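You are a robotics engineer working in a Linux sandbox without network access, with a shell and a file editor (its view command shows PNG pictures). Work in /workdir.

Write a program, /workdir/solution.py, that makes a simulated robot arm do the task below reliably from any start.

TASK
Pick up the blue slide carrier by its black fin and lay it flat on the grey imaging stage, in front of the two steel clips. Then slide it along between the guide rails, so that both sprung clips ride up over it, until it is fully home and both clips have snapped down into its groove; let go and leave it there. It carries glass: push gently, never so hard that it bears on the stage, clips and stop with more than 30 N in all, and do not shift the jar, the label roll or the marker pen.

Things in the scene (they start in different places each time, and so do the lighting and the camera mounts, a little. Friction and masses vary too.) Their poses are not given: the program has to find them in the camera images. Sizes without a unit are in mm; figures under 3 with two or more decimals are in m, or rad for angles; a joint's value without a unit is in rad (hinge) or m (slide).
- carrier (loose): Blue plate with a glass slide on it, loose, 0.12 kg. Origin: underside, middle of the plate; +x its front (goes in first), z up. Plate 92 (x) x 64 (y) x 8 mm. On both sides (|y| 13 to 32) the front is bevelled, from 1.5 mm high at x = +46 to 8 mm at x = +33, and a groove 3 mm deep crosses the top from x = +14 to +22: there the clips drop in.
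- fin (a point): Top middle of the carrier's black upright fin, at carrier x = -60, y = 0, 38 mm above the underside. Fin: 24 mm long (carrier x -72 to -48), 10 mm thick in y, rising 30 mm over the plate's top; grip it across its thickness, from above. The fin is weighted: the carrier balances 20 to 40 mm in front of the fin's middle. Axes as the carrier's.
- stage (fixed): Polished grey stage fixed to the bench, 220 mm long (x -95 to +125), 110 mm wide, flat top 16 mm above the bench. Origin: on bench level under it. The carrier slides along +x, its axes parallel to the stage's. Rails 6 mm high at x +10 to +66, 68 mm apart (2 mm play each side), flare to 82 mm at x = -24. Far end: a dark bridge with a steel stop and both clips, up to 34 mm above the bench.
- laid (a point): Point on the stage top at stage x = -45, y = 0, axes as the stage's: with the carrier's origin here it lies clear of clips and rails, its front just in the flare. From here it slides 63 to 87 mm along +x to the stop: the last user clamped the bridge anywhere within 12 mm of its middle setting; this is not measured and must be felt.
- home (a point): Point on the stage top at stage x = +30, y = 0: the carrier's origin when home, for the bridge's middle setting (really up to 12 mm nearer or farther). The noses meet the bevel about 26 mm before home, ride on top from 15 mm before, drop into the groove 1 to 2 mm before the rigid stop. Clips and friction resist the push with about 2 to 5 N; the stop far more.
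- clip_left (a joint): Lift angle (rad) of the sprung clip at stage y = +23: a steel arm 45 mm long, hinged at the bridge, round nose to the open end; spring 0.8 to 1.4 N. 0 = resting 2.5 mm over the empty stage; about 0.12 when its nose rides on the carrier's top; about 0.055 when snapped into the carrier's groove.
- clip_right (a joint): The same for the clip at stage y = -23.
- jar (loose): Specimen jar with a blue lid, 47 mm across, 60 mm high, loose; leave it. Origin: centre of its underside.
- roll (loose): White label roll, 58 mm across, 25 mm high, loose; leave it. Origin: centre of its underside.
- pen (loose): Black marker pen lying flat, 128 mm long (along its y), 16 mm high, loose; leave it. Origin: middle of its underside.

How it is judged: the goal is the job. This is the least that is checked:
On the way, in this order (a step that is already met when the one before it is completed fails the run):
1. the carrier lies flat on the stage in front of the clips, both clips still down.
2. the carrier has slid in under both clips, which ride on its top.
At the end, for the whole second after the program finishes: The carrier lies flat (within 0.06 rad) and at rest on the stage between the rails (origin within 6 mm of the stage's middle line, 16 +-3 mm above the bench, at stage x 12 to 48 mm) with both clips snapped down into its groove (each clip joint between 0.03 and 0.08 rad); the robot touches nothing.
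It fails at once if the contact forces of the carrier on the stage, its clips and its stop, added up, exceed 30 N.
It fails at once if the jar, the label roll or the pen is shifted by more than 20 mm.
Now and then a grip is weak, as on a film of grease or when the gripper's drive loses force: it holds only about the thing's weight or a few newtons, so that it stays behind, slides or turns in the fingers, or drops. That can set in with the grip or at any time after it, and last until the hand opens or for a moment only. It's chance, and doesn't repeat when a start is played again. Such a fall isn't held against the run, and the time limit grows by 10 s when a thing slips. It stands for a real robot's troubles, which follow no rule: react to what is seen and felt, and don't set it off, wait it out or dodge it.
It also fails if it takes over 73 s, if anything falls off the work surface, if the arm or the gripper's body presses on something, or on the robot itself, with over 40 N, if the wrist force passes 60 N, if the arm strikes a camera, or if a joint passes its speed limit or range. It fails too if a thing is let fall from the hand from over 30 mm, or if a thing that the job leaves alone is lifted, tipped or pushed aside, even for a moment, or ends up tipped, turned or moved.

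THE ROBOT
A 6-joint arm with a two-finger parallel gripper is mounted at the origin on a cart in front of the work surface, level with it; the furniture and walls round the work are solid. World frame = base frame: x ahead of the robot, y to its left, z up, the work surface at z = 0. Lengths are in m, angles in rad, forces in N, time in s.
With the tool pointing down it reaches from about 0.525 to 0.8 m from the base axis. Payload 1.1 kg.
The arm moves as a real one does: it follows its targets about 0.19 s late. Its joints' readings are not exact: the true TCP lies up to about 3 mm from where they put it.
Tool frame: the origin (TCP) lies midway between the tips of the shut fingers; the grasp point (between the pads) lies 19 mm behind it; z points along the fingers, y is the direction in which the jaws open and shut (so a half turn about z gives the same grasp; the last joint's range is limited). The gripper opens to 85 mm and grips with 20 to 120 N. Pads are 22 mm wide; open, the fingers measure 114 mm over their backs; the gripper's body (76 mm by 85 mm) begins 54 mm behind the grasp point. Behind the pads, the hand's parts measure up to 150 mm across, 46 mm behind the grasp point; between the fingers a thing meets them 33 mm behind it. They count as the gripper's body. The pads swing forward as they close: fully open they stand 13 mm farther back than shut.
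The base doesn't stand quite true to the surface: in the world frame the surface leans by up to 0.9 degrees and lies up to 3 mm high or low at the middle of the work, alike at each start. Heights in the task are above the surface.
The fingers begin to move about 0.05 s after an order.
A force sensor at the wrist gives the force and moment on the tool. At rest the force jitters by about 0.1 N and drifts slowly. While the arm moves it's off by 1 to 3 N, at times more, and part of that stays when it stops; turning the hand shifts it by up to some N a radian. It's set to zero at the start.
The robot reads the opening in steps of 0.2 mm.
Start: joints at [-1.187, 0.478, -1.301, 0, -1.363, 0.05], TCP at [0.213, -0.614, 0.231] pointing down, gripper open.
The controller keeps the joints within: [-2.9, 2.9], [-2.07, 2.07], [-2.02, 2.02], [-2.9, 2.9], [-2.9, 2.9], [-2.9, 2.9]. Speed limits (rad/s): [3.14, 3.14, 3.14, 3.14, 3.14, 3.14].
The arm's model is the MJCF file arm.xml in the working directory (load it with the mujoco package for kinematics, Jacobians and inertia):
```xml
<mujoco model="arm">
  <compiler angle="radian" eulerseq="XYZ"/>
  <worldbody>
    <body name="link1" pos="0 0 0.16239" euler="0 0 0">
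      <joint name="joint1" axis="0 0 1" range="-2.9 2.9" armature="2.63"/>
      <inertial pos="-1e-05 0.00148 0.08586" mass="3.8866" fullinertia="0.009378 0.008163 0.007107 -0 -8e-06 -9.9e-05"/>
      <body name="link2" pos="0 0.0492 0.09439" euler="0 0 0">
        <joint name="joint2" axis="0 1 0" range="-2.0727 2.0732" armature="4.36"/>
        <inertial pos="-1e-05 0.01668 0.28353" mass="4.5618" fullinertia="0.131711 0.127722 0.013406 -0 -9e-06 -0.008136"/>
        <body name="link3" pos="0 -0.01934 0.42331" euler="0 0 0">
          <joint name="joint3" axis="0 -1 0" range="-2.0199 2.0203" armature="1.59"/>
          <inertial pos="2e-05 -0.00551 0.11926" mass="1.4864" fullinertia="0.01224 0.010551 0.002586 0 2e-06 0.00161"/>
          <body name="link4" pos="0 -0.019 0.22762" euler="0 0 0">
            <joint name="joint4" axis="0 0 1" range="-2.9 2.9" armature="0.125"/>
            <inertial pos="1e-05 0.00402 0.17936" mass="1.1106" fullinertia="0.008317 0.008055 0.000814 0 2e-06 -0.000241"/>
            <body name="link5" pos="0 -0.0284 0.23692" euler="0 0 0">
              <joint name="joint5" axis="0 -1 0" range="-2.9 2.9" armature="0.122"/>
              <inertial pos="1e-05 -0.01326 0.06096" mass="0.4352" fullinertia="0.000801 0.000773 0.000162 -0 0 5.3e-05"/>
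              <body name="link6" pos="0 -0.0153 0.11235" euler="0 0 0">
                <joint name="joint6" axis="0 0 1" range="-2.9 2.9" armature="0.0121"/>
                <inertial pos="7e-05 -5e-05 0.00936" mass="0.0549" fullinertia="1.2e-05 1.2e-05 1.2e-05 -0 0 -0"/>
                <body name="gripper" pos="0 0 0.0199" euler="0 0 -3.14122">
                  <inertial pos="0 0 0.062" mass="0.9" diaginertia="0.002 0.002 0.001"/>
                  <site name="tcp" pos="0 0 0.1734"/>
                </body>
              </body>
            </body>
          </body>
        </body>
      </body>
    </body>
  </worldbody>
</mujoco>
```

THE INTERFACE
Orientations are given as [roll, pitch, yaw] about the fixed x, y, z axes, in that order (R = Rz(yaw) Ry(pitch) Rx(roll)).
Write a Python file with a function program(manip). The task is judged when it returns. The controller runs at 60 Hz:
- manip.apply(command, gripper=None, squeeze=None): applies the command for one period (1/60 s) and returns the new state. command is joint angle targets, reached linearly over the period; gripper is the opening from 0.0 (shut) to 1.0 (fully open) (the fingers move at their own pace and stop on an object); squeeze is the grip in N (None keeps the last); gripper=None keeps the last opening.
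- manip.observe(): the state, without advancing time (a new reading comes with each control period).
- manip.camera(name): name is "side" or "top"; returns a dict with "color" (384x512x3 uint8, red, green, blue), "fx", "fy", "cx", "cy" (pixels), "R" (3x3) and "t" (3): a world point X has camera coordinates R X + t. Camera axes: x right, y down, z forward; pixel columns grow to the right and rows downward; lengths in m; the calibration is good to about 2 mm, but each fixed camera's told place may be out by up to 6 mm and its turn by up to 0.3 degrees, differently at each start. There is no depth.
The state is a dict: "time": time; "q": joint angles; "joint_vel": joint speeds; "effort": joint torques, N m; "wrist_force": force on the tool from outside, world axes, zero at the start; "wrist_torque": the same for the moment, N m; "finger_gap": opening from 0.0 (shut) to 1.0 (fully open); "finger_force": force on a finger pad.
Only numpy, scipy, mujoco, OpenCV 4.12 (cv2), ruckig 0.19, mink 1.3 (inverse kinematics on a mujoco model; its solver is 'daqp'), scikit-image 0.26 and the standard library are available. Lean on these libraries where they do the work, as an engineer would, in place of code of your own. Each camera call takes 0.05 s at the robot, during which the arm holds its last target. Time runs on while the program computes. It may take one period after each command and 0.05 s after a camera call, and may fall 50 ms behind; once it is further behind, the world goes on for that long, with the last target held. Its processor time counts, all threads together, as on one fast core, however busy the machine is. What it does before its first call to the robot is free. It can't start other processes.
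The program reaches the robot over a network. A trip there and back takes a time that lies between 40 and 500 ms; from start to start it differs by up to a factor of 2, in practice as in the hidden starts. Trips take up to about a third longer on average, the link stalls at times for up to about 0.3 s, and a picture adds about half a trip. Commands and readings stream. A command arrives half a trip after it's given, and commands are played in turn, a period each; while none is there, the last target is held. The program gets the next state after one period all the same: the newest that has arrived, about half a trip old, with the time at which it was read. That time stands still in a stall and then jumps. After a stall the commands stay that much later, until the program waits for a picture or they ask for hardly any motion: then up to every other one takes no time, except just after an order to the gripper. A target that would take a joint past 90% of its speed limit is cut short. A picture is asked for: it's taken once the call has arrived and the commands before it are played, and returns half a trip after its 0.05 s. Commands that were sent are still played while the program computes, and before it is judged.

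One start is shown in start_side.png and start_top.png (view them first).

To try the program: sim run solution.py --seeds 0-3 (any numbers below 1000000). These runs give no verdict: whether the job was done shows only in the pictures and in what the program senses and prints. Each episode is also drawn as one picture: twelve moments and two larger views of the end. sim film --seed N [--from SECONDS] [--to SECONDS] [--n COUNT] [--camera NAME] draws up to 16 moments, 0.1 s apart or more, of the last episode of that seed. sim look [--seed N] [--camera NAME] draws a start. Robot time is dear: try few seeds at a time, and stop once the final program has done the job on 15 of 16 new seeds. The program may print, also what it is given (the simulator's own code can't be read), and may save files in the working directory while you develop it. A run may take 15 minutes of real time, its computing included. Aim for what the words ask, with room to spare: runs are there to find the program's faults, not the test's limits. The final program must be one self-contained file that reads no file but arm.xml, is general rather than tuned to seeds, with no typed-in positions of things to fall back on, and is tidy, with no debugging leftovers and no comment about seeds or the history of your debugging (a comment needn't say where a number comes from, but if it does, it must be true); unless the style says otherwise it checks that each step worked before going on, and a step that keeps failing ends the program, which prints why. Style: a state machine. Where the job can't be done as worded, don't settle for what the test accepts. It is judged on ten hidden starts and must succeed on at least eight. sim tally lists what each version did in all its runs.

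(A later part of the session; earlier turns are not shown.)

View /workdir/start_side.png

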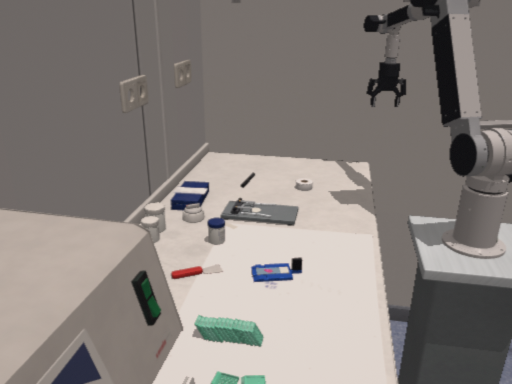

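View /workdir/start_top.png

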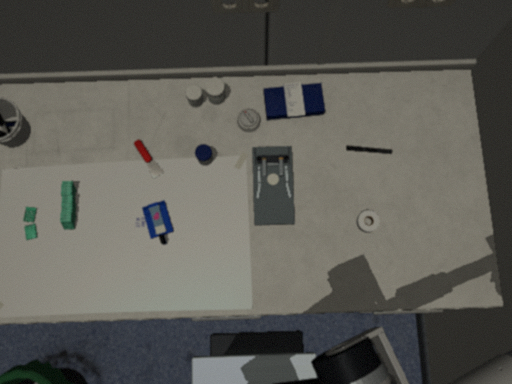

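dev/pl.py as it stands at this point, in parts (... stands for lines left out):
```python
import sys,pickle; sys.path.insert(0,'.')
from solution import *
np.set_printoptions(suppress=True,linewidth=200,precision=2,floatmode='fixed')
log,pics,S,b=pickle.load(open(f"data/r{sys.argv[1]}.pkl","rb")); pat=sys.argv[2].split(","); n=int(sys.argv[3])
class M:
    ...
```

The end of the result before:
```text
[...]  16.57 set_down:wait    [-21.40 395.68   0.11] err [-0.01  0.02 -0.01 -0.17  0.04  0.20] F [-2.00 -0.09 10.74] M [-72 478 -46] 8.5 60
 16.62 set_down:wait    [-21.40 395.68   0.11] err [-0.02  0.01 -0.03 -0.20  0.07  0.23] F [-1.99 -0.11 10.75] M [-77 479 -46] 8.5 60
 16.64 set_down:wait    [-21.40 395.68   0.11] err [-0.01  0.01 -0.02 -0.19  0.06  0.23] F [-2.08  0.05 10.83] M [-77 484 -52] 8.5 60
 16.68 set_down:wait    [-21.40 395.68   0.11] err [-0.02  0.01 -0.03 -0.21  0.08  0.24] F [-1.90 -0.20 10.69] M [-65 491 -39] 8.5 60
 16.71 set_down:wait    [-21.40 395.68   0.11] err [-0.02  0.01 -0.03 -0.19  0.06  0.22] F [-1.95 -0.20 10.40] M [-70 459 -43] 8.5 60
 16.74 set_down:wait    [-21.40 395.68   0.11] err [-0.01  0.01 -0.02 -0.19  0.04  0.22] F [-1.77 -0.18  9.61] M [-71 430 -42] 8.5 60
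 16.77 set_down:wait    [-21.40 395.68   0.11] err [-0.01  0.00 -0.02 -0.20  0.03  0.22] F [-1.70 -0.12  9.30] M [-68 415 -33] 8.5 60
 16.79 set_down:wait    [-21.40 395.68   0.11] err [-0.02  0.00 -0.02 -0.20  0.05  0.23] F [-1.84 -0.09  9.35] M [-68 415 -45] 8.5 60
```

```bash
cd /workdir; python3 - <<'E'
s=open('solution.py').read()
def rep(a,b):
    global s
    assert a in s,a
    s=s.replace(a,b)
rep("GRIP = pose(GRIP_X, 0, GRIP_Z, pitch=GRIP_LEAN) @ pose(roll=np.pi)  # the tool in the carrier's frame","FIN = pose(GRIP_X, 0, GRIP_Z)  # where the fingertips go, in the carrier's frame\nDOWN = pose(roll=np.pi)")
rep('''class GiveUp''','''class WeakGrip(Fault):
    """The fingers do not press on the fin as they should."""


class GiveUp''')
rep("        self.stale = 0  #","        self.zero = np.zeros(3)  # wrist force when nothing is touched\n        self.stale = 0  #")
rep('''    def holds_fin(self):
        gap = self.state["finger_gap"] * STROKE
        return FIN_GAP[0] < gap < FIN_GAP[1] and self.state["finger_force"] > SQUEEZE / 4
''','''    def fin_in_fingers(self):
        return FIN_GAP[0] < self.state["finger_gap"] * STROKE < FIN_GAP[1]

    def check_grip(self):
        if not self.fin_in_fingers():
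            raise Fault("the fin is not between the fingers")
        if self.state["finger_force"] < SQUEEZE / 3:
            raise WeakGrip("the grip is weak")
''')
rep('''        self.step(self.state["q"])
        self.wait(0.3)''','''        self.step(self.state["q"])
        self.wait(0.25)''')
rep('''        zero = self.force()
''','''        harmless = np.array([self.force(), self.zero])
''')
rep('''            if np.linalg.norm(self.force() - zero) > limit:
                self.halt()
                raise Fault("bumped into something")
            if holding and not self.holds_fin():
                self.halt()
                raise Fault("the grip gave way")
''','''            if np.linalg.norm(self.force() - harmless, axis=1).min() > limit:
                raise Fault("bumped into something")
            if holding:
                self.check_grip()
''')
rep("def feel(self, frame, zero, law","def feel(self, frame, law")
rep("(self.force() - zero) @ axes","(self.force() - self.zero) @ axes")
rep('''        self.grip = GRIP                # the tool in the held carrier's frame
''','''        self.along = 0.0                # how far ahead of its place in the fingers the fin is held
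        self.lean = GRIP_LEAN           # of the tool against the carrier
        self.twist = 0.0                # yaw of a held fin as seen, less the tool's as read
''')
rep("        self.zero = np.zeros(3)         # wrist force with the carrier hanging free\n","")
rep('''                failures[state] += 1
''','''                self.arm.halt()
                failures[state] += 1
''')
rep("state = self.recovery(state)","state = self.recovery(state, fault)")
rep('''    def recovery(self, failed):
        if failed in (self.survey, self.locate):
            return failed
''','''    def recovery(self, failed, fault):
        if failed in (self.survey, self.locate):
            return failed
        if failed in (self.close, self.slide) and isinstance(fault, WeakGrip):
            return self.reopen
''')
rep('''    def tool_for(self, carrier):
        return pose(*self.shift) @ carrier @ self.grip
''','''    def grip(self):
        """The tool in the held carrier's frame."""
        return FIN @ pose(-self.along, pitch=self.lean, yaw=-self.twist) @ DOWN

    def tool_for(self, carrier):
        return pose(*self.shift) @ carrier @ self.grip()
''')
rep("np.linalg.inv(self.grip)","np.linalg.inv(self.grip())")
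a=s.index("    def in_guide"); b=s.index("    # States")
s=s[:a]+'''    def in_guide(self, carrier):
        """Whether a carrier with this pose is flat on the stage, lined up to be slid."""
        x, y, z, roll, pitch, yaw = relative(self.stage, carrier)
        flat = abs(z - STAGE_TOP) < MM and max(abs(roll), abs(pitch)) < DEG
        between_rails = x + CARRIER_FRONT > RAILS_X + 10 * MM and abs(y) < 8 * MM
        return flat and (between_rails or (abs(y) < 3 * MM and abs(yaw) < 3 * DEG))

'''+s[b:]
a=s.index("    def grasp"); b=s.index("    def show")
s=s[:a]+'''    def approach(self):
        """Bring the open fingers down round the fin."""
        self.along = 0.0
        self.lean = GRIP_LEAN + max(0.0, -coords(self.carrier)[PITCH])
        self.felt_stop = False
        at_fin = self.tool_for(self.carrier)
        self.arm.step(gripper=OPENING / STROKE)
        self.arm.move(pose(z=CLEAR_HEIGHT) @ at_fin, FAST, within=4 * MM)
        self.arm.move(at_fin, GENTLE)
        return self.close

    def close(self):
        self.arm.zero = self.arm.force(12) - [0, 0, CARRIER_WEIGHT]
        self.arm.fingers(0.0, 0.8)
        self.arm.check_grip()
        return self.slide if self.in_guide(self.carrier) else self.lift

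    def reopen(self):
        """The grip is weak but the carrier is lying down: open, to grip afresh."""
        self.arm.fingers(OPENING / 2, 0.3)
        return self.close

    def lift(self):
        x, y, z, _, _, yaw = coords(self.held())
        height = max(CARRY_HEIGHT, z + 15 * MM)
        self.arm.move(self.tool_for(pose(x, y, height, yaw=yaw)), GENTLE, holding=True, within=2 * MM)
        self.check_held()
        return self.show

'''+s[b:]
rep("return self.grasp","return self.approach")
rep("tilt = pose(GRIP_X) @ pose(pitch=-SHOW_PITCH) @ pose(-GRIP_X)","tilt = FIN @ pose(pitch=-SHOW_PITCH) @ np.linalg.inv(FIN)")
rep("error = relative(expected, seen)","error = relative(expected @ FIN, seen @ FIN)")
rep("        self.grip = pose(-error[X]) @ self.grip\n","        self.along += error[X]\n        self.twist += error[YAW]\n")
rep("self.zero = self.arm.force(12)\n","self.arm.zero = self.arm.force(12)\n")
rep("self.lower(CARRY_HEIGHT - STAGE_TOP + 8 * MM, PRESS_FORCE)","self.lower(CARRY_HEIGHT - STAGE_TOP + 8 * MM, 4 * MM, TOUCH_FORCE)")
rep("PRESS_FORCE = 2.5 ","TOUCH_FORCE = 2.0\nPRESS_FORCE = 2.5 ")
rep("        self.check_held()\n        return self.slide","        self.check_held()\n        self.carrier = self.stage @ pose(LAID_X, 0, STAGE_TOP)\n        return self.slide")
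a=s.index("    def lower"); b=s.index("    def slide")
s=s[:a]+'''    def lower(self, depth, speed, bearing):
        """Go down by at most `depth` until the load bears with that force; True if it does."""
        def law(travel, force):
            return None if force[Z] > bearing or -travel[Z] > depth else np.array([0, 0, -speed])

        self.arm.feel(np.eye(4), law, 1.5 * depth / speed + 2.0)
        touched = self.arm.force()[Z] - self.arm.zero[Z] > bearing
        self.arm.halt()
        return touched

'''+s[b:]
rep('''            if not self.arm.holds_fin():
                raise Fault("the grip gave way")
''','''            self.arm.check_grip()
''')
rep('''        try:
            if not self.arm.feel(self.stage, self.zero, push, 20.0):
                raise Fault("the carrier does not advance")
        except Fault:
            self.arm.halt()
            raise
        self.arm.feel(self.stage, self.zero, ease, 1.0)''','''        if not self.arm.feel(self.stage, push, 20.0):
            raise Fault("the carrier does not advance")
        self.arm.halt()
        self.arm.feel(self.stage, ease, 1.0)''')
rep('''        self.arm.wait(0.3)
        if self.arm.state["finger_gap"] * STROKE > FIN_GAP[0]:
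            self.arm.zero = self.arm.force(12)
''','''        if self.arm.fin_in_fingers():
''')
rep("self.lower(z + 3 * MM, 5.0)","self.lower(z + 3 * MM, 8 * MM, 6.0)")
rep("pose(0.54, 0, 0.13, roll=np.pi)","pose(0.54, 0, 0.13) @ DOWN")
rep("self.in_guide() and","self.in_guide(self.carrier) and")
rep("if max(abs(roll), abs(pitch)) < 2.5 * DEG:","if abs(roll) < 4 * DEG and abs(pitch) < 2.5 * DEG:")
rep("MAX_TRIES = 4","MAX_TRIES = 6")
open('solution.py','w').write(s)
E
sed -i 's/job.zero/job.arm.zero/' dev/wrap_tail.py; sed -i 's/^class M:/GRIP=FIN@pose(pitch=GRIP_LEAN)@DOWN\nclass M:/; s/precision=2,/precision=1,/' dev/pl.py; bash dev/go.sh 0; python3 dev/pl.py 1 feel 10
```

```text
seed 0: ran (70.03 s, 1.62 s of it while the program computed)
  peaks (forces smoothed over 0.04 s; joint_speed as a share of its limit): {'wrist_N': 13.42, 'joint_speed': 0.41}
  printed:
      0.0 s  DBG [ 583.  -140.6    0.     0.     0.  -245.4] 10.3 [558.1 266.5   0.    0.    0.   42.7] [-8.4 15.3  0. ] 0.93
      5.7 s  DBG held [ 0.5 -0.  -1.3 -0.   3.6  0. ] 0.92
      7.8 s  DBG held [ 0.9  0.  -5.3 -0.  13.4  0. ] 0.95
      7.8 s  DBG show [ 1.2 -0.9  0.   0.   0.  23.8] 0.69
     10.0 s  DBG held [ 1.9 -0.  -5.6  0.   4.9 -0. ] 0.91
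     15.0 s  DBG touch [-45.   -0.1  15.8  -0.2   0.    0.2]
     15.0 s  DBG held [ 2.3 -0.  -4.9  0.  -4.9  0. ] 0.91
     35.4 s  slide: the carrier does not advance
     38.1 s  DBG locate [ 41.5  -0.4  -1.2   4.3 -13.2 -23.2] 0.87
     38.1 s  DBG final [ 41.1  -0.3   0.    0.    0.  -23.3] short -0.8
     40.8 s  approach: bumped into something
     43.5 s  DBG locate [ 41.6  -0.4  -1.1   6.1 -14.5 -23.7] 0.86
     43.5 s  DBG final [ 41.2  -0.3   0.    0.    0.  -23.8] short -0.9
     46.4 s  approach: bumped into something
     49.0 s  DBG locate [ 41.6  -0.4  -1.2   5.3 -12.1 -22.7] 0.86
     49.0 s  DBG final [ 41.2  -0.3   0.    0.    0.  -22.5] short -0.9
     51.9 s  approach: bumped into something
     54.6 s  DBG locate [ 41.6  -0.3  -1.1   4.7 -13.3 -22.6] 0.86
     54.6 s  DBG final [ 41.2  -0.3   0.    0.    0.  -22.3] short -0.9
     57.4 s  approach: bumped into something
     60.1 s  DBG locate [ 41.6  -0.4  -1.1   3.5 -15.  -21.6] 0.86
     60.1 s  DBG final [ 41.2  -0.3   0.    0.    0.  -22.4] short -0.9
     62.9 s  approach: bumped into something
     65.8 s  DBG locate [ 41.5  -0.3  -1.2  13.1 -17.7 -19.7] 0.87
     65.8 s  DBG final [ 41.2  -0.4   0.    0.    0.  -22.5] short -0.9
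     68.6 s  approach: bumped into something
    stopped approach failed 6 times, last because bumped into something
    log 1
seed 0 drawn, picture: /workdir/pics/film_15_0.png
1 run
  0.57 approach:approach [-206.6 -600.0  222.9] err [-0.1 -0.1 -0.0 -0.5  0.0  0.2] F [-0.2 -0.1 -0.3] M [-6  8  3] 85.0 0
  3.75 approach:move    [-125.9  387.7    0.0] err [ 0.2  0.2  0.7  0.2 -0.7  0.1] F [-1.5 -1.1  0.0] M [  3 -62  22] 48.0 0
  4.55 close:fingers    [-125.9  387.7    0.0] err [ 0.3 -0.2  0.2 -0.9 -0.7  1.2] F [-0.3  0.2  9.5] M [-125  270   18] 8.5 59
  4.92 close:wait       [-125.9  387.7    0.0] err [ 0.3 -0.2  0.2 -0.9 -0.7  1.1] F [-0.2  0.2  8.7] M [-109  218    9] 8.5 59
  5.73 lift:move        [-125.6  387.5   32.0] err [-0.0  0.6 -1.5  0.9 -0.9  0.3] F [ 0.7 -0.1  1.1] M [  6 -71  14] 8.5 58
  7.76 show:move        [-17.0 113.8  53.9] err [-0.0  0.7 -0.1  0.4  0.4  0.4] F [ 0.4  0.8 -0.1] M [-18 204   2] 8.5 58
 10.03 lay:move         [-49.0  -1.7  32.0] err [ 0.4  0.5  0.0 -1.3 -2.6  0.4] F [ 0.3  0.7 -0.0] M [-34 -72   8] 8.5 58
 10.38 lay:wait         [-49.0  -1.7  32.0] err [-0.0  0.2  0.0  0.0 -0.1  0.3] F [0.4 0.5 0.4] M [-27 -89  10] 8.5 58
 10.39 lay:feel         [-49.0  -1.7  31.9] err [-0.0  0.2  0.1 -0.0 -0.1  0.3] F [ 0.1  0.1 -0.3] M [-22 -79   9] 8.5 58
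 10.56 lay:feel         [-49.0  -1.7  31.3] err [-0.0  0.1  0.7  0.0  0.0  0.1] F [-0.0  0.0  0.1] M [-18 -88  16] 8.5 58
 10.72 lay:feel         [-49.0  -1.7  30.6] err [-0.2  0.0  0.9  0.0  0.8  0.0] F [ 0.1 -0.2  0.0] M [-10 -71  22] 8.5 58
 10.89 lay:feel         [-49.0  -1.7  29.9] err [ 0.1  0.0  1.1  0.0  0.2 -0.0] F [ 0.1 -0.1  0.2] M [-11 -82  17] 8.5 58
 11.06 lay:feel         [-49.0  -1.7  29.3] err [ 0.4  0.0  1.2  0.1 -0.5 -0.0] F [ 0.2 -0.1  0.0] M [-12 -86   5] 8.5 58
 11.22 lay:feel         [-49.0  -1.7  28.6] err [ 0.6  0.0  1.3  0.1 -0.8  0.0] F [0.1 0.0 0.1] M [-22 -86  10] 8.5 58
 11.39 lay:feel         [-49.0  -1.7  27.9] err [ 0.2  0.0  1.1  0.0 -0.3 -0.0] F [-0.1 -0.2  0.0] M [-29 -88  10] 8.5 58
 11.56 lay:feel         [-49.0  -1.7  27.3] err [ 0.1  0.0  1.0  0.0 -0.1  0.0] F [-0.1 -0.2  0.1] M [-26 -83  15] 8.5 58
 11.72 lay:feel         [-49.0  -1.7  26.6] err [ 0.0 -0.0  0.9 -0.0 -0.0  0.0] F [ 0.0 -0.2  0.3] M [-25 -86   3] 8.5 58
 11.89 lay:feel         [-49.0  -1.7  25.9] err [ 0.0 -0.0  0.9 -0.0 -0.0  0.0] F [ 0.4 -0.3 -0.2] M [-23 -83  27] 8.5 58
 12.06 lay:feel         [-49.0  -1.7  25.3] err [ 0.0 -0.0  0.9 -0.0 -0.0  0.0] F [ 0.1  0.1 -0.1] M [-33 -91  10] 8.5 58
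 12.22 lay:feel         [-49.0  -1.7  24.6] err [ 0.0 -0.0  0.9 -0.1 -0.0  0.0] F [-0.1  0.1  0.1] M [-27 -83  13] 8.5 58
 12.39 lay:feel         [-49.0  -1.7  23.9] err [ 0.0 -0.0  0.9 -0.1 -0.0  0.1] F [-0.1  0.1  0.0] M [-10 -85  16] 8.5 58
 12.56 lay:feel         [-49.0  -1.7  23.3] err [-0.0  0.0  0.9  0.0  0.0 -0.0] F [-0.0  0.2  0.1] M [-20 -95  12] 8.5 58
 12.72 lay:feel         [-49.0  -1.7  22.6] err [ 0.0 -0.0  0.9 -0.0 -0.0  0.0] F [-0.0  0.1  0.2] M [-29 -87   3] 8.5 58
 12.89 lay:feel         [-49.0  -1.7  21.9] err [ 0.0 -0.0  0.9 -0.1 -0.0  0.0] F [-0.0 -0.1  0.1] M [-17 -82  11] 8.5 58
 13.06 lay:feel         [-49.0  -1.7  21.3] err [-0.0  0.0  0.9  0.1  0.0 -0.0] F [ 0.1 -0.0  0.1] M [-15 -90  15] 8.5 58
 13.22 lay:feel         [-49.0  -1.7  20.6] err [ 0.0  0.0  0.9  0.0 -0.0 -0.0] F [-0.0 -0.2  0.2] M [-28 -86   9] 8.5 58
 13.39 lay:feel         [-49.0  -1.7  19.9] err [ 0.0 -0.0  0.9 -0.0 -0.0  0.0] F [ 0.2 -0.1  0.2] M [-19 -87   7] 8.5 58
 13.56 lay:feel         [-49.0  -1.7  19.3] err [ 0.0 -0.0  0.9 -0.0 -0.0  0.1] F [-0.2 -0.1  0.2] M [-15 -81  21] 8.5 58
 13.72 lay:feel         [-49.0  -1.7  18.6] err [ 0.0 -0.0  0.9 -0.1 -0.0  0.0] F [-0.4 -0.3  0.1] M [-12 -87  19] 8.5 58
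 13.89 lay:feel         [-49.0  -1.7  17.9] err [-0.0 -0.0  0.9 -0.0  0.0  0.0] F [ 0.0 -0.0 -0.0] M [-16 -75  11] 8.5 58
 14.06 lay:feel         [-49.0  -1.7  17.3] err [ 0.0  0.0  0.9 -0.0 -0.0  0.0] F [-0.1  0.2  0.3] M [-14 -78  20] 8.5 58
 14.22 lay:feel         [-49.0  -1.7  16.6] err [ 0.0 -0.0  0.9 -0.0 -0.0  0.0] F [-0.0  0.2  0.1] M [-20 -78  18] 8.5 58
 14.39 lay:feel         [-49.0  -1.7  15.9] err [ 0.0 -0.0  0.9 -0.0  0.0  0.0] F [-0.0 -0.1  0.1] M [-29 -80  17] 8.5 58
 14.56 lay:feel         [-49.0  -1.7  15.3] err [-0.0  0.0  0.9  0.0  0.0 -0.0] F [ 0.1 -0.2  0.3] M [-16 -77  18] 8.5 58
 14.68 lay:feel         [-49.0  -1.7  14.8] err [ 0.0 -0.0  1.1 -0.1  0.1  0.1] F [-0.4  0.3  3.7] M [30 52 -5] 8.5 59
 14.69 lay:halt         [-49.0  -1.7  15.9] err [ 0.0 -0.0 -0.0 -0.0 -0.0 -0.0] F [-0.4  0.3  3.8] M [35 60  4] 8.5 59
 14.96 lay:wait         [-49.0  -1.7  15.9] err [ 0.0 -0.0 -0.0 -0.1 -0.0  0.2] F [-1.1  0.6  6.4] M [ 83 249   3] 8.5 59
 15.18 slide:feel       [-48.6  -1.7  16.0] err [-0.4 -0.0 -0.1 -0.1 -0.1  0.2] F [-1.0  0.5  6.6] M [ 87 247   5] 8.5 59
 15.34 slide:feel       [-47.9  -1.7  16.1] err [-1.1 -0.0 -0.3 -0.1 -0.0  0.2] F [-1.3  0.4  6.2] M [ 64 257  10] 8.5 59
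 15.51 slide:feel       [-46.3  -1.7  16.2] err [-2.2 -0.2 -0.3 -0.5 -0.0  0.5] F [-0.7 -0.2  3.5] M [ 17 110  14] 8.5 59
 15.68 slide:feel       [-44.3  -1.7  16.3] err [-2.8 -0.2 -0.4 -0.4  0.1  0.3] F [ 0.1 -0.1  2.0] M [-26  25  10] 8.5 59
 15.85 slide:feel       [-42.3  -1.7  16.2] err [-2.8 -0.0 -0.3 -0.1  0.2 -0.0] F [-0.3  0.1  1.0] M [-52 -40   4] 8.5 59
 16.01 slide:feel       [-40.3  -1.7  16.2] err [-2.9  0.1 -0.2  0.4  0.2 -0.4] F [-0.4  0.0  0.8] M [-31 -88  14] 8.5 59
 16.18 slide:feel       [-38.3  -1.7  16.1] err [-2.8  0.2 -0.1  0.6  0.2 -0.5] F [-0.3 -0.1  0.4] M [-22 -88  16] 8.5 59
 16.34 slide:feel       [-36.4  -1.7  16.0] err [-2.6  0.2  0.0  0.6  0.1 -0.5] F [ 0.0 -0.2  0.4] M [-40 -72  14] 8.5 59
 16.51 slide:feel       [-34.7  -1.7  15.9] err [-2.4  0.0  0.1  0.1 -0.0 -0.1] F [-0.2  0.2  0.7] M [-37 -76  -1] 8.5 59
 16.68 slide:feel       [-32.7  -1.7  15.8] err [-3.1 -0.0  0.2 -0.1  0.0  0.1] F [-0.5  0.2  1.2] M [-42 -37  10] 8.5 59
 16.84 slide:feel       [-30.7  -1.7  15.8] err [-3.3 -0.1  0.3 -0.2 -0.1  0.2] F [-0.1  0.1  1.6] M [-30   0   2] 8.5 59
 17.01 slide:feel       [-28.7  -1.7  15.7] err [-3.3 -0.1  0.3 -0.3 -0.1  0.3] F [-0.4 -0.4  2.9] M [-12  76  12] 8.5 59
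 17.18 slide:feel       [-26.7  -1.7  15.8] err [-3.3 -0.1  0.3 -0.4 -0.2  0.4] F [-0.9  0.1  4.0] M [  4 141  21] 8.5 59
 17.34 slide:feel       [-24.7  -1.7  15.9] err [-3.3 -0.2  0.2 -0.6 -0.2  0.5] F [-0.9 -0.2  4.6] M [  6 197  27] 8.5 59
 17.51 slide:feel       [-22.8  -1.7  16.0] err [-3.1 -0.2  0.1 -0.7 -0.2  0.6] F [-1.1 -0.2  5.0] M [  5 243  16] 8.5 59
 17.68 slide:feel       [-21.3  -1.7  16.1] err [-2.8 -0.2  0.0 -0.6 -0.2  0.5] F [-1.6  0.0  5.5] M [ -1 266  12] 8.5 59
 17.84 slide:feel       [-20.0  -1.7  16.2] err [-2.3 -0.2 -0.1 -0.6 -0.1  0.4] F [-1.2  0.2  5.8] M [-23 277   8] 8.5 59
 18.01 slide:feel       [-18.7  -1.7  16.3] err [-2.2 -0.2 -0.2 -0.5 -0.0  0.3] F [-1.3 -0.0  5.3] M [-50 256  19] 8.5 59
 18.18 slide:feel       [-17.1  -1.7  16.4] err [-2.6 -0.1 -0.3 -0.2  0.1  0.1] F [-0.8 -0.2  4.2] M [-65 183   8] 8.5 59
 18.34 slide:feel       [-15.1  -1.7  16.5] err [-3.2  0.1 -0.4  0.2  0.2 -0.2] F [-0.7 -0.3  3.6] M [-84 110  10] 8.5 59
 18.51 slide:feel       [-13.1  -1.7  16.5] err [-3.5  0.2 -0.4  0.6  0.2 -0.5] F [-0.7 -0.0  2.4] M [-82  28  11] 8.5 59
 18.68 slide:feel       [-11.1  -1.7  16.5] err [-3.6  0.4 -0.4  1.2  0.3 -0.9] F [-0.3 -0.0  1.5] M [-71 -22   7] 8.5 59
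 18.84 slide:feel       [-9.1 -1.7 16.5] err [-3.6  0.4 -0.3  1.3  0.3 -1.0] F [-0.6  0.2  0.4] M [-55 -77   9] 8.5 59
 19.01 slide:feel       [-7.2 -1.7 16.4] err [-3.5  0.3 -0.1  0.9  0.3 -0.6] F [-0.2 -0.4 -0.1] M [-32 -80  11] 8.5 59
 19.18 slide:feel       [-5.4 -1.7 16.3] err [-3.2  0.2  0.0  0.5  0.2 -0.4] F [-0.3  0.1  0.3] M [ -8 -75  15] 8.5 59
 19.34 slide:feel       [-3.6 -1.7 16.2] err [-3.1  0.1  0.1  0.3  0.1 -0.2] F [-0.3 -0.1 -0.3] M [-20 -94  25] 8.5 59
 19.52 slide:feel       [-2.0 -1.7 16.1] err [-2.8  0.0  0.2  0.1 -0.0 -0.0] F [-0.2 -0.1  0.8] M [-12 -80  14] 8.5 59
 19.68 slide:feel       [ 0.0 -1.7 16.0] err [-3.2 -0.0  0.3 -0.1 -0.1  0.1] F [-0.4  0.1  0.9] M [ -3 -16  17] 8.5 59
 19.84 slide:feel       [ 2.0 -1.7 16.0] err [-3.3 -0.1  0.3 -0.3 -0.2  0.3] F [-0.7 -0.2  1.9] M [ 9 37 17] 8.5 59
 20.01 slide:feel       [ 4.0 -1.7 16.0] err [-3.3 -0.2  0.3 -0.5 -0.2  0.4] F [-0.8  0.1  3.1] M [ 14 111  13] 8.5 59
 20.18 slide:feel       [ 6.0 -1.7 16.0] err [-3.3 -0.2  0.3 -0.7 -0.3  0.6] F [-0.8 -0.2  4.7] M [ 23 181  16] 8.5 59
 20.34 slide:feel       [ 7.8 -1.7 16.1] err [-3.1 -0.3  0.2 -0.9 -0.3  0.7] F [-0.9 -0.2  5.2] M [ 28 247  21] 8.5 59
 20.51 slide:feel       [ 9.2 -1.7 16.2] err [-2.5 -0.3  0.1 -0.9 -0.3  0.6] F [-1.3 -0.1  5.7] M [  6 282  16] 8.5 59
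 20.68 slide:feel       [10.2 -1.7 16.4] err [-1.9 -0.3 -0.0 -0.8 -0.2  0.6] F [-0.9  0.1  5.6] M [-12 278  11] 8.5 59
 20.84 slide:feel       [11.2 -1.7 16.5] err [-2.2 -0.2 -0.2 -0.7  1.0  0.6] F [-2.3 -0.1  6.6] M [-35 467  36] 8.5 59
 21.01 slide:feel       [12.0 -1.7 16.7] err [-2.1 -0.2 -0.4 -0.6  1.7  0.3] F [-3.3 -0.1  6.3] M [-57 577  23] 8.5 59
 21.18 slide:feel       [12.8 -1.7 16.8] err [-2.3 -0.1 -0.6 -0.2  2.4 -0.0] F [-3.3 -0.3  6.0] M [-70 567  27] 8.5 59
 21.34 slide:feel       [14.1 -1.7 17.0] err [-2.5  0.0 -0.7  0.2  1.7 -0.3] F [-3.1 -0.2  4.6] M [-84 521   5] 8.5 59
 21.51 slide:feel       [16.1 -1.7 17.0] err [-3.2  0.3 -0.7  0.8  1.3 -0.8] F [-3.2  0.1  2.6] M [-108  444   12] 8.5 59
 21.68 slide:feel       [18.1 -1.7 17.0] err [-3.5  0.6 -0.7  1.7  1.1 -1.4] F [-3.0  0.1  1.4] M [-105  405    6] 8.5 59
 21.84 slide:feel       [20.1 -1.7 17.0] err [-3.5  0.6 -0.5  1.7  1.0 -1.2] F [-2.5  0.4  1.1] M [-64 422  12] 8.5 59
 22.02 slide:feel       [22.1 -1.7 16.9] err [-3.2  0.4 -0.3  1.3  0.6 -0.9] F [-2.7  0.3  0.1] M [-42 395  13] 8.5 58
 22.18 slide:feel       [23.6 -1.7 16.8] err [-2.2  0.1  0.0  0.4 -0.9 -0.3] F [-1.0 -0.0 -1.2] M [-21 142  25] 8.5 58
 22.34 slide:feel       [24.5 -1.7 16.6] err [-1.4  0.1  0.2  0.2 -0.6 -0.1] F [-0.9  0.3 -1.0] M [-14 129   9] 8.5 58
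 22.51 slide:feel       [25.4 -1.7 16.5] err [-1.3  0.0  0.2  0.1 -0.3 -0.0] F [-1.2  0.2 -0.6] M [ -9 111  13] 8.5 58
 22.68 slide:feel       [26.4 -1.7 16.3] err [-1.4 -0.0  0.3 -0.0 -0.3  0.1] F [-1.1 -0.3 -0.6] M [-10 115   5] 8.5 59
 22.84 slide:feel       [27.4 -1.7 16.2] err [-1.4 -0.0  0.3 -0.2 -0.3  0.2] F [-0.9  0.3 -0.2] M [  0 109  19] 8.5 59
 23.01 slide:feel       [28.5 -1.7 16.1] err [-1.4 -0.1  0.4 -0.4 -0.4  0.3] F [-1.7  0.2  1.0] M [ 16 157  14] 8.5 59
 23.18 slide:feel       [29.5 -1.7 16.1] err [-1.4 -0.2  0.4 -0.6 -0.3  0.5] F [-1.9  0.1  2.1] M [  9 239  21] 8.5 59
 23.34 slide:feel       [30.3 -1.7 16.1] err [-1.1 -0.3  0.4 -0.9 -0.4  0.7] F [-1.7  0.2  3.4] M [ 41 329  11] 8.5 59
 23.51 slide:feel       [30.9 -1.7 16.2] err [-0.8 -0.3  0.4 -1.0 -0.4  0.7] F [-2.1  0.3  4.6] M [ 29 411  14] 8.5 59
 23.68 slide:feel       [31.4 -1.7 16.3] err [-0.5 -0.3  0.3 -1.0 -0.5  0.7] F [-2.4 -0.2  5.5] M [ 29 419  12] 8.5 59
 23.84 slide:feel       [31.7 -1.7 16.4] err [-0.3 -0.3  0.2 -1.0 -0.6  0.7] F [-1.7 -0.1  5.9] M [ 12 404   8] 8.5 59
 24.01 slide:feel       [32.0 -1.7 16.5] err [-0.1 -0.3  0.1 -0.9 -0.7  0.6] F [-1.7 -0.2  5.7] M [-25 333   6] 8.5 59
 24.18 slide:feel       [32.3 -1.7 16.6] err [-0.2 -0.3 -0.1 -0.9 -0.6  0.5] F [-1.2 -0.1  5.1] M [-35 268  11] 8.5 59
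 24.35 slide:feel       [32.8 -1.7 16.7] err [-0.4 -0.2 -0.2 -0.6 -0.5  0.4] F [-0.5 -0.2  4.3] M [-70 133  -8] 8.5 59
 24.51 slide:feel       [33.3 -1.7 16.8] err [-0.4 -0.1 -0.2 -0.3 -0.6  0.1] F [-0.0 -0.6  3.4] M [-89   6  -2] 8.5 59
 24.68 slide:feel       [33.8 -1.7 16.8] err [-0.4 -0.0 -0.2 -0.0 -0.8 -0.0] F [ 1.0 -0.1  2.1] M [ -89 -200    8] 8.5 59
 24.84 slide:feel       [34.3 -1.7 16.8] err [-0.2  0.1 -0.1  0.2 -1.1 -0.0] F [2.2 0.1 0.8] M [ -78 -434   14] 8.5 59
 25.01 slide:feel       [34.8 -1.7 16.7] err [-0.7  0.1 -0.1  0.2  0.1 -0.1] F [ 1.0 -0.3  0.7] M [ -99 -363   11] 8.5 59
 25.18 slide:feel       [35.3 -1.7 16.6] err [-1.1  0.1 -0.1  0.2  1.0 -0.2] F [ 0.0 -0.4  1.3] M [ -97 -157   34] 8.5 59
 25.34 slide:feel       [35.8 -1.7 16.6] err [-0.8  0.1  0.0  0.4  0.3 -0.1] F [ 1.1 -0.1  0.3] M [ -71 -399   66] 8.5 59
 25.51 slide:feel       [36.3 -1.7 16.5] err [-1.2  0.2 -0.0  0.6  1.1 -0.3] F [-0.8 -0.3  2.3] M [-105   67   24] 8.5 59
 25.68 slide:feel       [36.8 -1.7 16.5] err [-1.5  0.3 -0.1  0.8  1.9 -0.5] F [-2.7 -0.1  3.9] M [-90 406  23] 8.5 59
 25.84 slide:feel       [37.1 -1.7 16.6] err [-1.8  0.3 -0.2  0.7  3.1 -0.5] F [-5.6 -0.1  6.0] M [-86 931  48] 8.5 59
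 26.01 slide:feel       [37.1 -1.7 16.8] err [-1.8  0.3 -0.4  0.7  4.1 -0.6] F [-6.6 -0.3  6.4] M [ -71 1118   63] 8.5 59
 26.18 slide:feel       [37.1 -1.7 16.9] err [-1.8  0.3 -0.6  0.7  4.3 -0.6] F [-6.6 -0.1  5.7] M [-103 1078   55] 8.5 59
 26.34 slide:feel       [37.1 -1.7 17.1] err [-1.8  0.2 -0.7  0.8  4.4 -0.7] F [-6.3 -0.3  5.1] M [-114 1023   47] 8.5 59
 26.51 slide:feel       [37.2 -1.7 17.2] err [-1.9  0.3 -0.9  0.8  4.4 -0.7] F [-6.1 -0.2  4.8] M [-121  972   50] 8.5 59
 26.68 slide:feel       [37.3 -1.7 17.2] err [-2.0  0.3 -0.9  0.8  4.4 -0.7] F [-6.2 -0.3  3.7] M [-145  913   53] 8.5 59
 26.84 slide:feel       [37.3 -1.7 17.3] err [-2.0  0.2 -1.0  0.8  4.7 -0.8] F [-6.3 -0.4  3.8] M [-150  937   49] 8.5 59
 26.92 slide:feel       [37.3 -1.7 17.3] err [-2.0  0.2 -1.0  0.9  4.7 -0.8] F [-6.2 -0.4  3.6] M [-153  926   51] 8.5 59
 27.18 slide:feel       [37.3 -1.7 17.4] err [-2.0  0.2 -1.0  0.9  4.8 -0.8] F [-6.2 -0.4  3.4] M [-151  922   61] 8.5 59
 27.34 slide:feel       [37.3 -1.7 17.4] err [-2.1  0.2 -1.1  0.9  4.9 -0.8] F [-6.1 -0.4  3.5] M [-145  904   60] 8.5 59
 27.51 slide:feel       [37.3 -1.7 17.4] err [-2.0  0.2 -1.1  0.9  4.9 -0.9] F [-6.0 -0.1  3.4] M [-154  909   61] 8.5 59
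 27.68 slide:feel       [37.3 -1.7 17.5] err [-2.0  0.3 -1.1  0.9  4.9 -0.9] F [-6.1 -0.3  3.1] M [-149  887   60] 8.5 59
 27.84 slide:feel       [37.3 -1.7 17.5] err [-2.0  0.3 -1.2  0.9  4.9 -0.8] F [-6.0 -0.5  3.1] M [-149  875   62] 8.5 59
 28.02 slide:feel       [37.3 -1.7 17.5] err [-2.0  0.2 -1.2  0.9  4.9 -0.9] F [-6.1 -0.3  2.9] M [-136  865   61] 8.5 59
 28.18 slide:feel       [37.3 -1.7 17.5] err [-2.0  0.2 -1.2  0.9  4.9 -0.8] F [-5.9 -0.5  3.1] M [-137  871   54] 8.5 59
 28.35 slide:feel       [37.3 -1.7 17.6] err [-2.0  0.3 -1.2  0.9  4.9 -0.8] F [-6.0 -0.6  2.9] M [-151  859   58] 8.5 59
 28.42 slide:feel       [37.3 -1.7 17.6] err [-2.0  0.3 -1.3  0.9  4.9 -0.8] F [-6.1 -0.3  3.1] M [-144  862   56] 8.5 59
 28.68 slide:feel       [37.3 -1.7 17.6] err [-2.0  0.3 -1.2  0.9  4.9 -0.9] F [-5.8 -0.4  3.0] M [-145  850   64] 8.5 59
 28.84 slide:feel       [37.3 -1.7 17.6] err [-2.0  0.3 -1.2  0.9  4.9 -0.9] F [-5.8 -0.2  2.9] M [-136  851   60] 8.5 59
 29.01 slide:feel       [37.3 -1.7 17.6] err [-2.0  0.3 -1.3  0.9  4.9 -0.8] F [-5.8 -0.2  2.9] M [-150  850   63] 8.5 59
 29.18 slide:feel       [37.3 -1.7 17.6] err [-2.0  0.2 -1.3  0.9  4.9 -0.9] F [-5.8 -0.4  3.0] M [-143  856   72] 8.5 59
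 29.34 slide:feel       [37.3 -1.7 17.6] err [-2.0  0.2 -1.3  0.9  4.9 -0.9] F [-5.9 -0.3  3.0] M [-148  860   66] 8.5 59
 29.51 slide:feel       [37.3 -1.7 17.7] err [-2.0  0.3 -1.3  0.9  4.9 -0.8] F [-5.9 -0.3  2.8] M [-143  812   66] 8.5 59
 29.68 slide:feel       [37.3 -1.7 17.7] err [-2.0  0.2 -1.3  0.9  4.9 -0.8] F [-5.8 -0.4  2.9] M [-146  825   72] 8.5 59
 29.84 slide:feel       [37.3 -1.7 17.7] err [-2.0  0.2 -1.3  0.9  4.9 -0.8] F [-5.6 -0.6  2.9] M [-148  819   54] 8.5 59
 30.01 slide:feel       [37.3 -1.7 17.7] err [-2.0  0.3 -1.3  0.9  4.9 -0.8] F [-5.6 -0.4  2.9] M [-138  827   63] 8.5 59
 30.15 slide:feel       [37.3 -1.7 17.7] err [-2.1  0.2 -1.4  0.9  5.0 -0.8] F [-5.8 -0.6  2.9] M [-139  822   60] 8.5 59
 30.34 slide:feel       [37.3 -1.7 17.7] err [-2.0  0.3 -1.3  0.9  4.9 -0.9] F [-5.7 -0.4  2.9] M [-155  814   51] 8.5 59
 30.51 slide:feel       [37.3 -1.7 17.7] err [-2.0  0.3 -1.3  0.9  4.9 -0.8] F [-5.8 -0.5  2.7] M [-128  817   58] 8.5 59
 30.68 slide:feel       [37.3 -1.7 17.7] err [-2.0  0.2 -1.3  0.9  4.9 -0.9] F [-5.7 -0.4  2.8] M [-145  824   61] 8.5 59
 30.84 slide:feel       [37.3 -1.7 17.7] err [-2.0  0.2 -1.3  0.9  4.9 -0.9] F [-5.7 -0.4  2.9] M [-136  830   56] 8.5 59
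 31.01 slide:feel       [37.3 -1.7 17.7] err [-2.0  0.2 -1.3  0.9  4.9 -0.8] F [-5.6 -0.4  2.8] M [-143  818   50] 8.5 59
 31.18 slide:feel       [37.3 -1.7 17.7] err [-2.0  0.2 -1.3  0.9  4.9 -0.8] F [-5.7 -0.3  2.9] M [-140  824   66] 8.5 59
 31.34 slide:feel       [37.3 -1.7 17.7] err [-2.0  0.3 -1.3  0.9  4.9 -0.9] F [-5.8 -0.4  3.0] M [-142  821   59] 8.5 59
 31.52 slide:feel       [37.3 -1.7 17.7] err [-2.0  0.2 -1.3  0.9  4.9 -0.9] F [-5.6 -0.5  2.8] M [-145  826   62] 8.5 59
 31.68 slide:feel       [37.3 -1.7 17.7] err [-2.0  0.2 -1.3  0.9  4.9 -0.8] F [-5.8 -0.4  2.9] M [-140  820   59] 8.5 59
 31.84 slide:feel       [37.3 -1.7 17.7] err [-2.0  0.3 -1.3  0.9  4.9 -0.9] F [-5.8 -0.4  2.8] M [-129  822   53] 8.5 59
 32.01 slide:feel       [37.3 -1.7 17.7] err [-2.0  0.2 -1.3  0.9  4.9 -0.8] F [-5.8 -0.4  2.9] M [-140  824   53] 8.5 59
 32.17 slide:feel       [37.3 -1.7 17.7] err [-2.0  0.3 -1.3  0.9  4.9 -0.8] F [-5.7 -0.4  2.9] M [-140  823   57] 8.5 59
 32.34 slide:feel       [37.3 -1.7 17.7] err [-2.0  0.2 -1.3  0.9  4.9 -0.9] F [-5.6 -0.4  2.9] M [-144  828   65] 8.5 59
 32.51 slide:feel       [37.3 -1.7 17.7] err [-2.0  0.3 -1.3  0.9  4.9 -0.8] F [-5.7 -0.3  2.9] M [-139  817   63] 8.5 59
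 32.67 slide:feel       [37.3 -1.7 17.7] err [-2.0  0.2 -1.3  0.9  4.9 -0.8] F [-5.6 -0.4  2.9] M [-138  828   67] 8.5 59
 32.84 slide:feel       [37.3 -1.7 17.7] err [-2.0  0.2 -1.3  0.9  4.9 -0.8] F [-5.6 -0.3  2.8] M [-145  827   47] 8.5 59
 33.01 slide:feel       [37.3 -1.7 17.7] err [-2.0  0.3 -1.3  0.9  4.9 -0.8] F [-5.8 -0.5  2.9] M [-149  814   59] 8.5 59
 33.17 slide:feel       [37.3 -1.7 17.7] err [-2.0  0.2 -1.3  0.9  4.9 -0.9] F [-5.6 -0.4  2.8] M [-151  810   67] 8.5 59
 33.34 slide:feel       [37.3 -1.7 17.7] err [-2.0  0.2 -1.4  0.9  4.9 -0.9] F [-5.6 -0.4  3.0] M [-145  817   60] 8.5 59
 33.51 slide:feel       [37.3 -1.7 17.7] err [-2.0  0.3 -1.3  0.9  4.9 -0.9] F [-5.7 -0.3  3.1] M [-144  823   63] 8.5 59
 33.67 slide:feel       [37.3 -1.7 17.7] err [-2.0  0.2 -1.4  0.9  4.9 -0.9] F [-5.6 -0.4  3.0] M [-146  822   66] 8.5 59
 33.84 slide:feel       [37.3 -1.7 17.7] err [-2.0  0.2 -1.3  0.9  4.9 -0.9] F [-5.6 -0.5  2.8] M [-136  832   63] 8.5 59
 34.01 slide:feel       [37.3 -1.7 17.7] err [-2.0  0.3 -1.3  0.9  4.9 -0.8] F [-5.6 -0.5  2.9] M [-150  823   56] 8.5 59
 34.17 slide:feel       [37.3 -1.7 17.7] err [-2.0  0.3 -1.3  0.9  4.9 -0.9] F [-5.7 -0.4  3.1] M [-142  828   68] 8.5 59
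 34.34 slide:feel       [37.3 -1.7 17.7] err [-2.0  0.2 -1.3  0.9  4.9 -0.9] F [-5.5 -0.3  3.0] M [-139  820   52] 8.5 59
 34.51 slide:feel       [37.3 -1.7 17.7] err [-2.0  0.3 -1.4  0.9  4.9 -0.8] F [-5.6 -0.6  2.9] M [-137  833   61] 8.5 59
 34.67 slide:feel       [37.3 -1.7 17.7] err [-2.0  0.2 -1.3  0.9  4.9 -0.9] F [-5.7 -0.4  2.9] M [-139  814   62] 8.5 59
 34.84 slide:feel       [37.3 -1.7 17.7] err [-2.0  0.3 -1.3  0.9  4.9 -0.8] F [-5.7 -0.4  2.8] M [-147  819   62] 8.5 59
 35.02 slide:feel       [37.3 -1.7 17.7] err [-2.0  0.2 -1.4  0.9  4.9 -0.8] F [-5.7 -0.5  2.9] M [-136  819   60] 8.5 59
 35.08 slide:feel       [37.3 -1.7 17.7] err [-2.0  0.2 -1.3  0.9  4.9 -0.9] F [-5.7 -0.4  3.0] M [-141  820   59] 8.5 59
 35.09 halt:halt        [35.3 -1.5 16.3] err [-0.0 -0.0 -0.0  0.0  0.0 -0.0] F [-5.5 -0.5  3.0] M [-142  828   51] 8.5 59
 35.36 halt:wait        [35.3 -1.5 16.3] err [-0.0  0.0 -0.0 -0.0  0.1  0.0] F [-4.3 -0.2  3.0] M [-98 547  59] 8.5 59
 36.06 release:fingers  [35.3 -1.5 16.3] err [ 0.6  0.1  0.2  0.3 -1.2 -0.2] F [-0.1 -0.0  1.3] M [-14 -68   8] 41.8 0
 36.44 release:wait     [35.3 -1.5 16.3] err [ 0.2  0.1  0.0  0.3 -0.3 -0.2] F [-0.2 -0.1  1.1] M [-23 -72  13] 48.0 0
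 38.06 release:move     [ -67.8 -289.8  122.9] err [ 8.6 11.7 -1.2 -7.5 11.6 30.0] F [-0.5 -0.4  1.0] M [-88  83   9] 48.0 0
 38.51 approach:approach [ -67.8 -289.8  122.9] err [ 0.7  1.1 -0.3  0.4  0.6  1.5] F [0.6 0.4 1.0] M [-4 21 -1] 48.0 0
 40.54 approach:move    [38.2 -2.0  0.0] err [-0.1 -0.1  2.8 -0.3  1.1  0.3] F [-0.6  0.4 13.3] M [372 354  -4] 48.0 5
 40.56 halt:halt        [38.1 -2.1  2.8] err [ 0.0  0.0 -0.0 -0.0 -0.1  0.1] F [-1.1  0.5 13.5] M [349 459   3] 48.0 6
 40.83 halt:wait        [38.1 -2.1  2.8] err [ 0.1  0.0  0.2 -0.1 -0.6  0.4] F [-2.3  0.2  9.1] M [215 528  32] 48.0 4
 41.52 release:fingers  [38.1 -2.1  2.8] err [ 0.1  0.0  0.3 -0.1 -0.4  0.4] F [-1.3  0.2  8.2] M [200 319  27] 48.0 3
 41.90 release:wait     [38.1 -2.1  2.8] err [ 0.1  0.0  0.3 -0.1 -0.4  0.4] F [-1.2  0.1  8.2] M [199 322  27] 48.0 3
 43.51 release:move     [ -67.8 -289.8  122.9] err [ 9.0 11.8 -1.7 -7.4 10.9 29.2] F [-0.3 -0.4  1.2] M [-95  92   9] 48.0 0
 43.88 approach:approach [ -67.8 -289.8  122.9] err [ 0.9  1.4 -0.4  0.7  1.0  1.8] F [0.7 0.5 0.9] M [8 8 7] 48.0 0
 46.07 approach:move    [38.3 -2.0  0.0] err [-0.1 -0.1  2.8 -0.3  1.2  0.3] F [-0.8  0.4 13.4] M [364 366 -11] 48.0 5
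 46.08 halt:halt        [38.2 -2.1  2.8] err [ 0.0  0.0 -0.0 -0.0 -0.1  0.0] F [-1.4  0.2 13.6] M [357 486   5] 48.0 6
 46.35 halt:wait        [38.2 -2.1  2.8] err [ 0.1  0.0  0.2 -0.1 -0.5  0.3] F [-2.4 -0.1  9.4] M [208 546  26] 48.0 4
 47.05 release:fingers  [38.2 -2.1  2.8] err [ 0.1  0.0  0.3 -0.1 -0.4  0.4] F [-1.3  0.1  8.4] M [182 332  36] 48.0 3
 47.42 release:wait     [38.2 -2.1  2.8] err [ 0.1  0.0  0.3 -0.1 -0.3  0.3] F [-1.2  0.1  8.5] M [206 339  27] 48.0 3
 49.03 release:move     [ -67.8 -289.8  122.9] err [ 9.0 11.8 -1.7 -7.4 10.9 29.1] F [ 1.9 -1.9  2.4] M [-89  76   3] 48.0 0
 49.51 approach:approach [ -67.8 -289.8  122.9] err [ 0.6  1.1 -0.3  0.5  0.6  1.3] F [0.6 0.4 0.9] M [-2 26  0] 48.0 0
 51.66 approach:move    [38.3 -2.0  0.0] err [-0.1 -0.0  2.8 -0.2  1.2  0.2] F [-0.7  0.4 12.1] M [352 344  -1] 48.0 5
 51.67 halt:halt        [38.1 -2.1  2.8] err [ 0.0  0.0 -0.1 -0.0  0.0  0.0] F [-1.1  0.4 13.6] M [354 424  -3] 48.0 6
 51.94 halt:wait        [38.1 -2.1  2.8] err [ 0.1  0.0  0.2 -0.1 -0.5  0.3] F [-2.5 -0.2  9.1] M [206 548  29] 48.0 4
 52.64 release:fingers  [38.1 -2.1  2.8] err [ 0.1  0.0  0.2 -0.1 -0.3  0.4] F [-1.2 -0.1  8.0] M [203 324  31] 48.0 3
 53.01 release:wait     [38.1 -2.1  2.8] err [ 0.1  0.0  0.2 -0.1 -0.4  0.4] F [-1.4  0.1  7.9] M [186 321  20] 48.0 3
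 54.64 release:move     [ -67.8 -289.8  122.9] err [ 9.9 13.1 -2.0 -7.6 11.8 31.9] F [-0.9 -1.8  0.7] M [-110   83   11] 48.0 0
 55.10 approach:approach [ -67.8 -289.8  122.9] err [ 0.7  1.1 -0.3  0.4  0.7  1.6] F [0.5 0.5 0.6] M [-4 17  3] 48.0 0
 57.13 approach:move    [38.3 -2.0  0.0] err [-0.1 -0.1  2.8 -0.3  1.2  0.3] F [-0.9  0.6 13.3] M [367 361  -4] 48.0 5
 57.15 halt:halt        [38.2 -2.1  2.8] err [ 0.0  0.0 -0.0 -0.0 -0.1  0.1] F [-1.4  0.6 13.5] M [360 462  -3] 48.0 6
 57.42 halt:wait        [38.2 -2.1  2.8] err [ 0.1  0.0  0.2 -0.1 -0.5  0.3] F [-2.4  0.1  9.4] M [197 539  19] 48.0 4
 58.12 release:fingers  [38.2 -2.1  2.8] err [ 0.1  0.0  0.3 -0.1 -0.3  0.3] F [-1.3  0.2  8.2] M [201 331  17] 48.0 3
 58.48 release:wait     [38.2 -2.1  2.8] err [ 0.1  0.0  0.3 -0.1 -0.4  0.3] F [-1.2  0.1  8.2] M [207 330  20] 48.0 3
 60.10 release:move     [ -67.8 -289.8  122.9] err [ 9.0 11.8 -1.7 -7.4 10.9 29.2] F [ 0.9 -2.0  0.5] M [-98  81   6] 48.0 0
 60.55 approach:approach [ -67.8 -289.8  122.9] err [ 0.7  1.1 -0.4  0.4  0.7  1.6] F [0.6 0.4 0.8] M [-3 19  1] 48.0 0
 62.63 approach:move    [38.3 -2.0  0.0] err [-0.1 -0.1  2.8 -0.2  1.1  0.3] F [-0.8  0.5 13.3] M [382 348 -12] 48.0 5
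 62.65 halt:halt        [38.2 -2.1  2.8] err [ 0.0  0.0 -0.0 -0.0 -0.1  0.1] F [-1.2  0.5 13.7] M [368 473 -12] 48.0 6
 62.92 halt:wait        [38.2 -2.1  2.8] err [ 0.1  0.0  0.2 -0.1 -0.5  0.3] F [-2.5  0.1  9.4] M [214 537  21] 48.0 4
 63.62 release:fingers  [38.2 -2.1  2.8] err [ 0.1  0.0  0.2 -0.1 -0.3  0.4] F [-1.2  0.1  8.3] M [201 324  27] 48.0 3
 63.98 release:wait     [38.2 -2.1  2.8] err [ 0.1  0.0  0.3 -0.1 -0.4  0.4] F [-1.3  0.1  8.2] M [196 321  20] 48.0 3
 65.75 release:move     [ -67.8 -289.8  122.9] err [ 1.9  2.2 -0.1 -1.0  2.3  5.0] F [0.5 0.2 1.1] M [-20  38   1] 48.0 0
 66.31 approach:approach [ -67.8 -289.8  122.9] err [ 0.2  0.4 -0.1  0.5  0.2  0.1] F [0.5 0.5 0.8] M [ 5 18 -7] 48.0 0
 68.34 approach:move    [38.3 -2.1  0.0] err [-0.1 -0.0  2.8 -0.2  1.2  0.3] F [-0.9  0.5 13.0] M [371 349  -7] 48.0 5
 68.36 halt:halt        [38.2 -2.1  2.8] err [ 0.0 -0.0 -0.0 -0.0 -0.1  0.0] F [-1.2  0.6 13.4] M [355 467  -7] 48.0 6
 68.62 halt:wait        [38.2 -2.1  2.8] err [ 0.1  0.0  0.2 -0.1 -0.5  0.3] F [-2.1  0.1  9.3] M [201 534  19] 48.0 4
```

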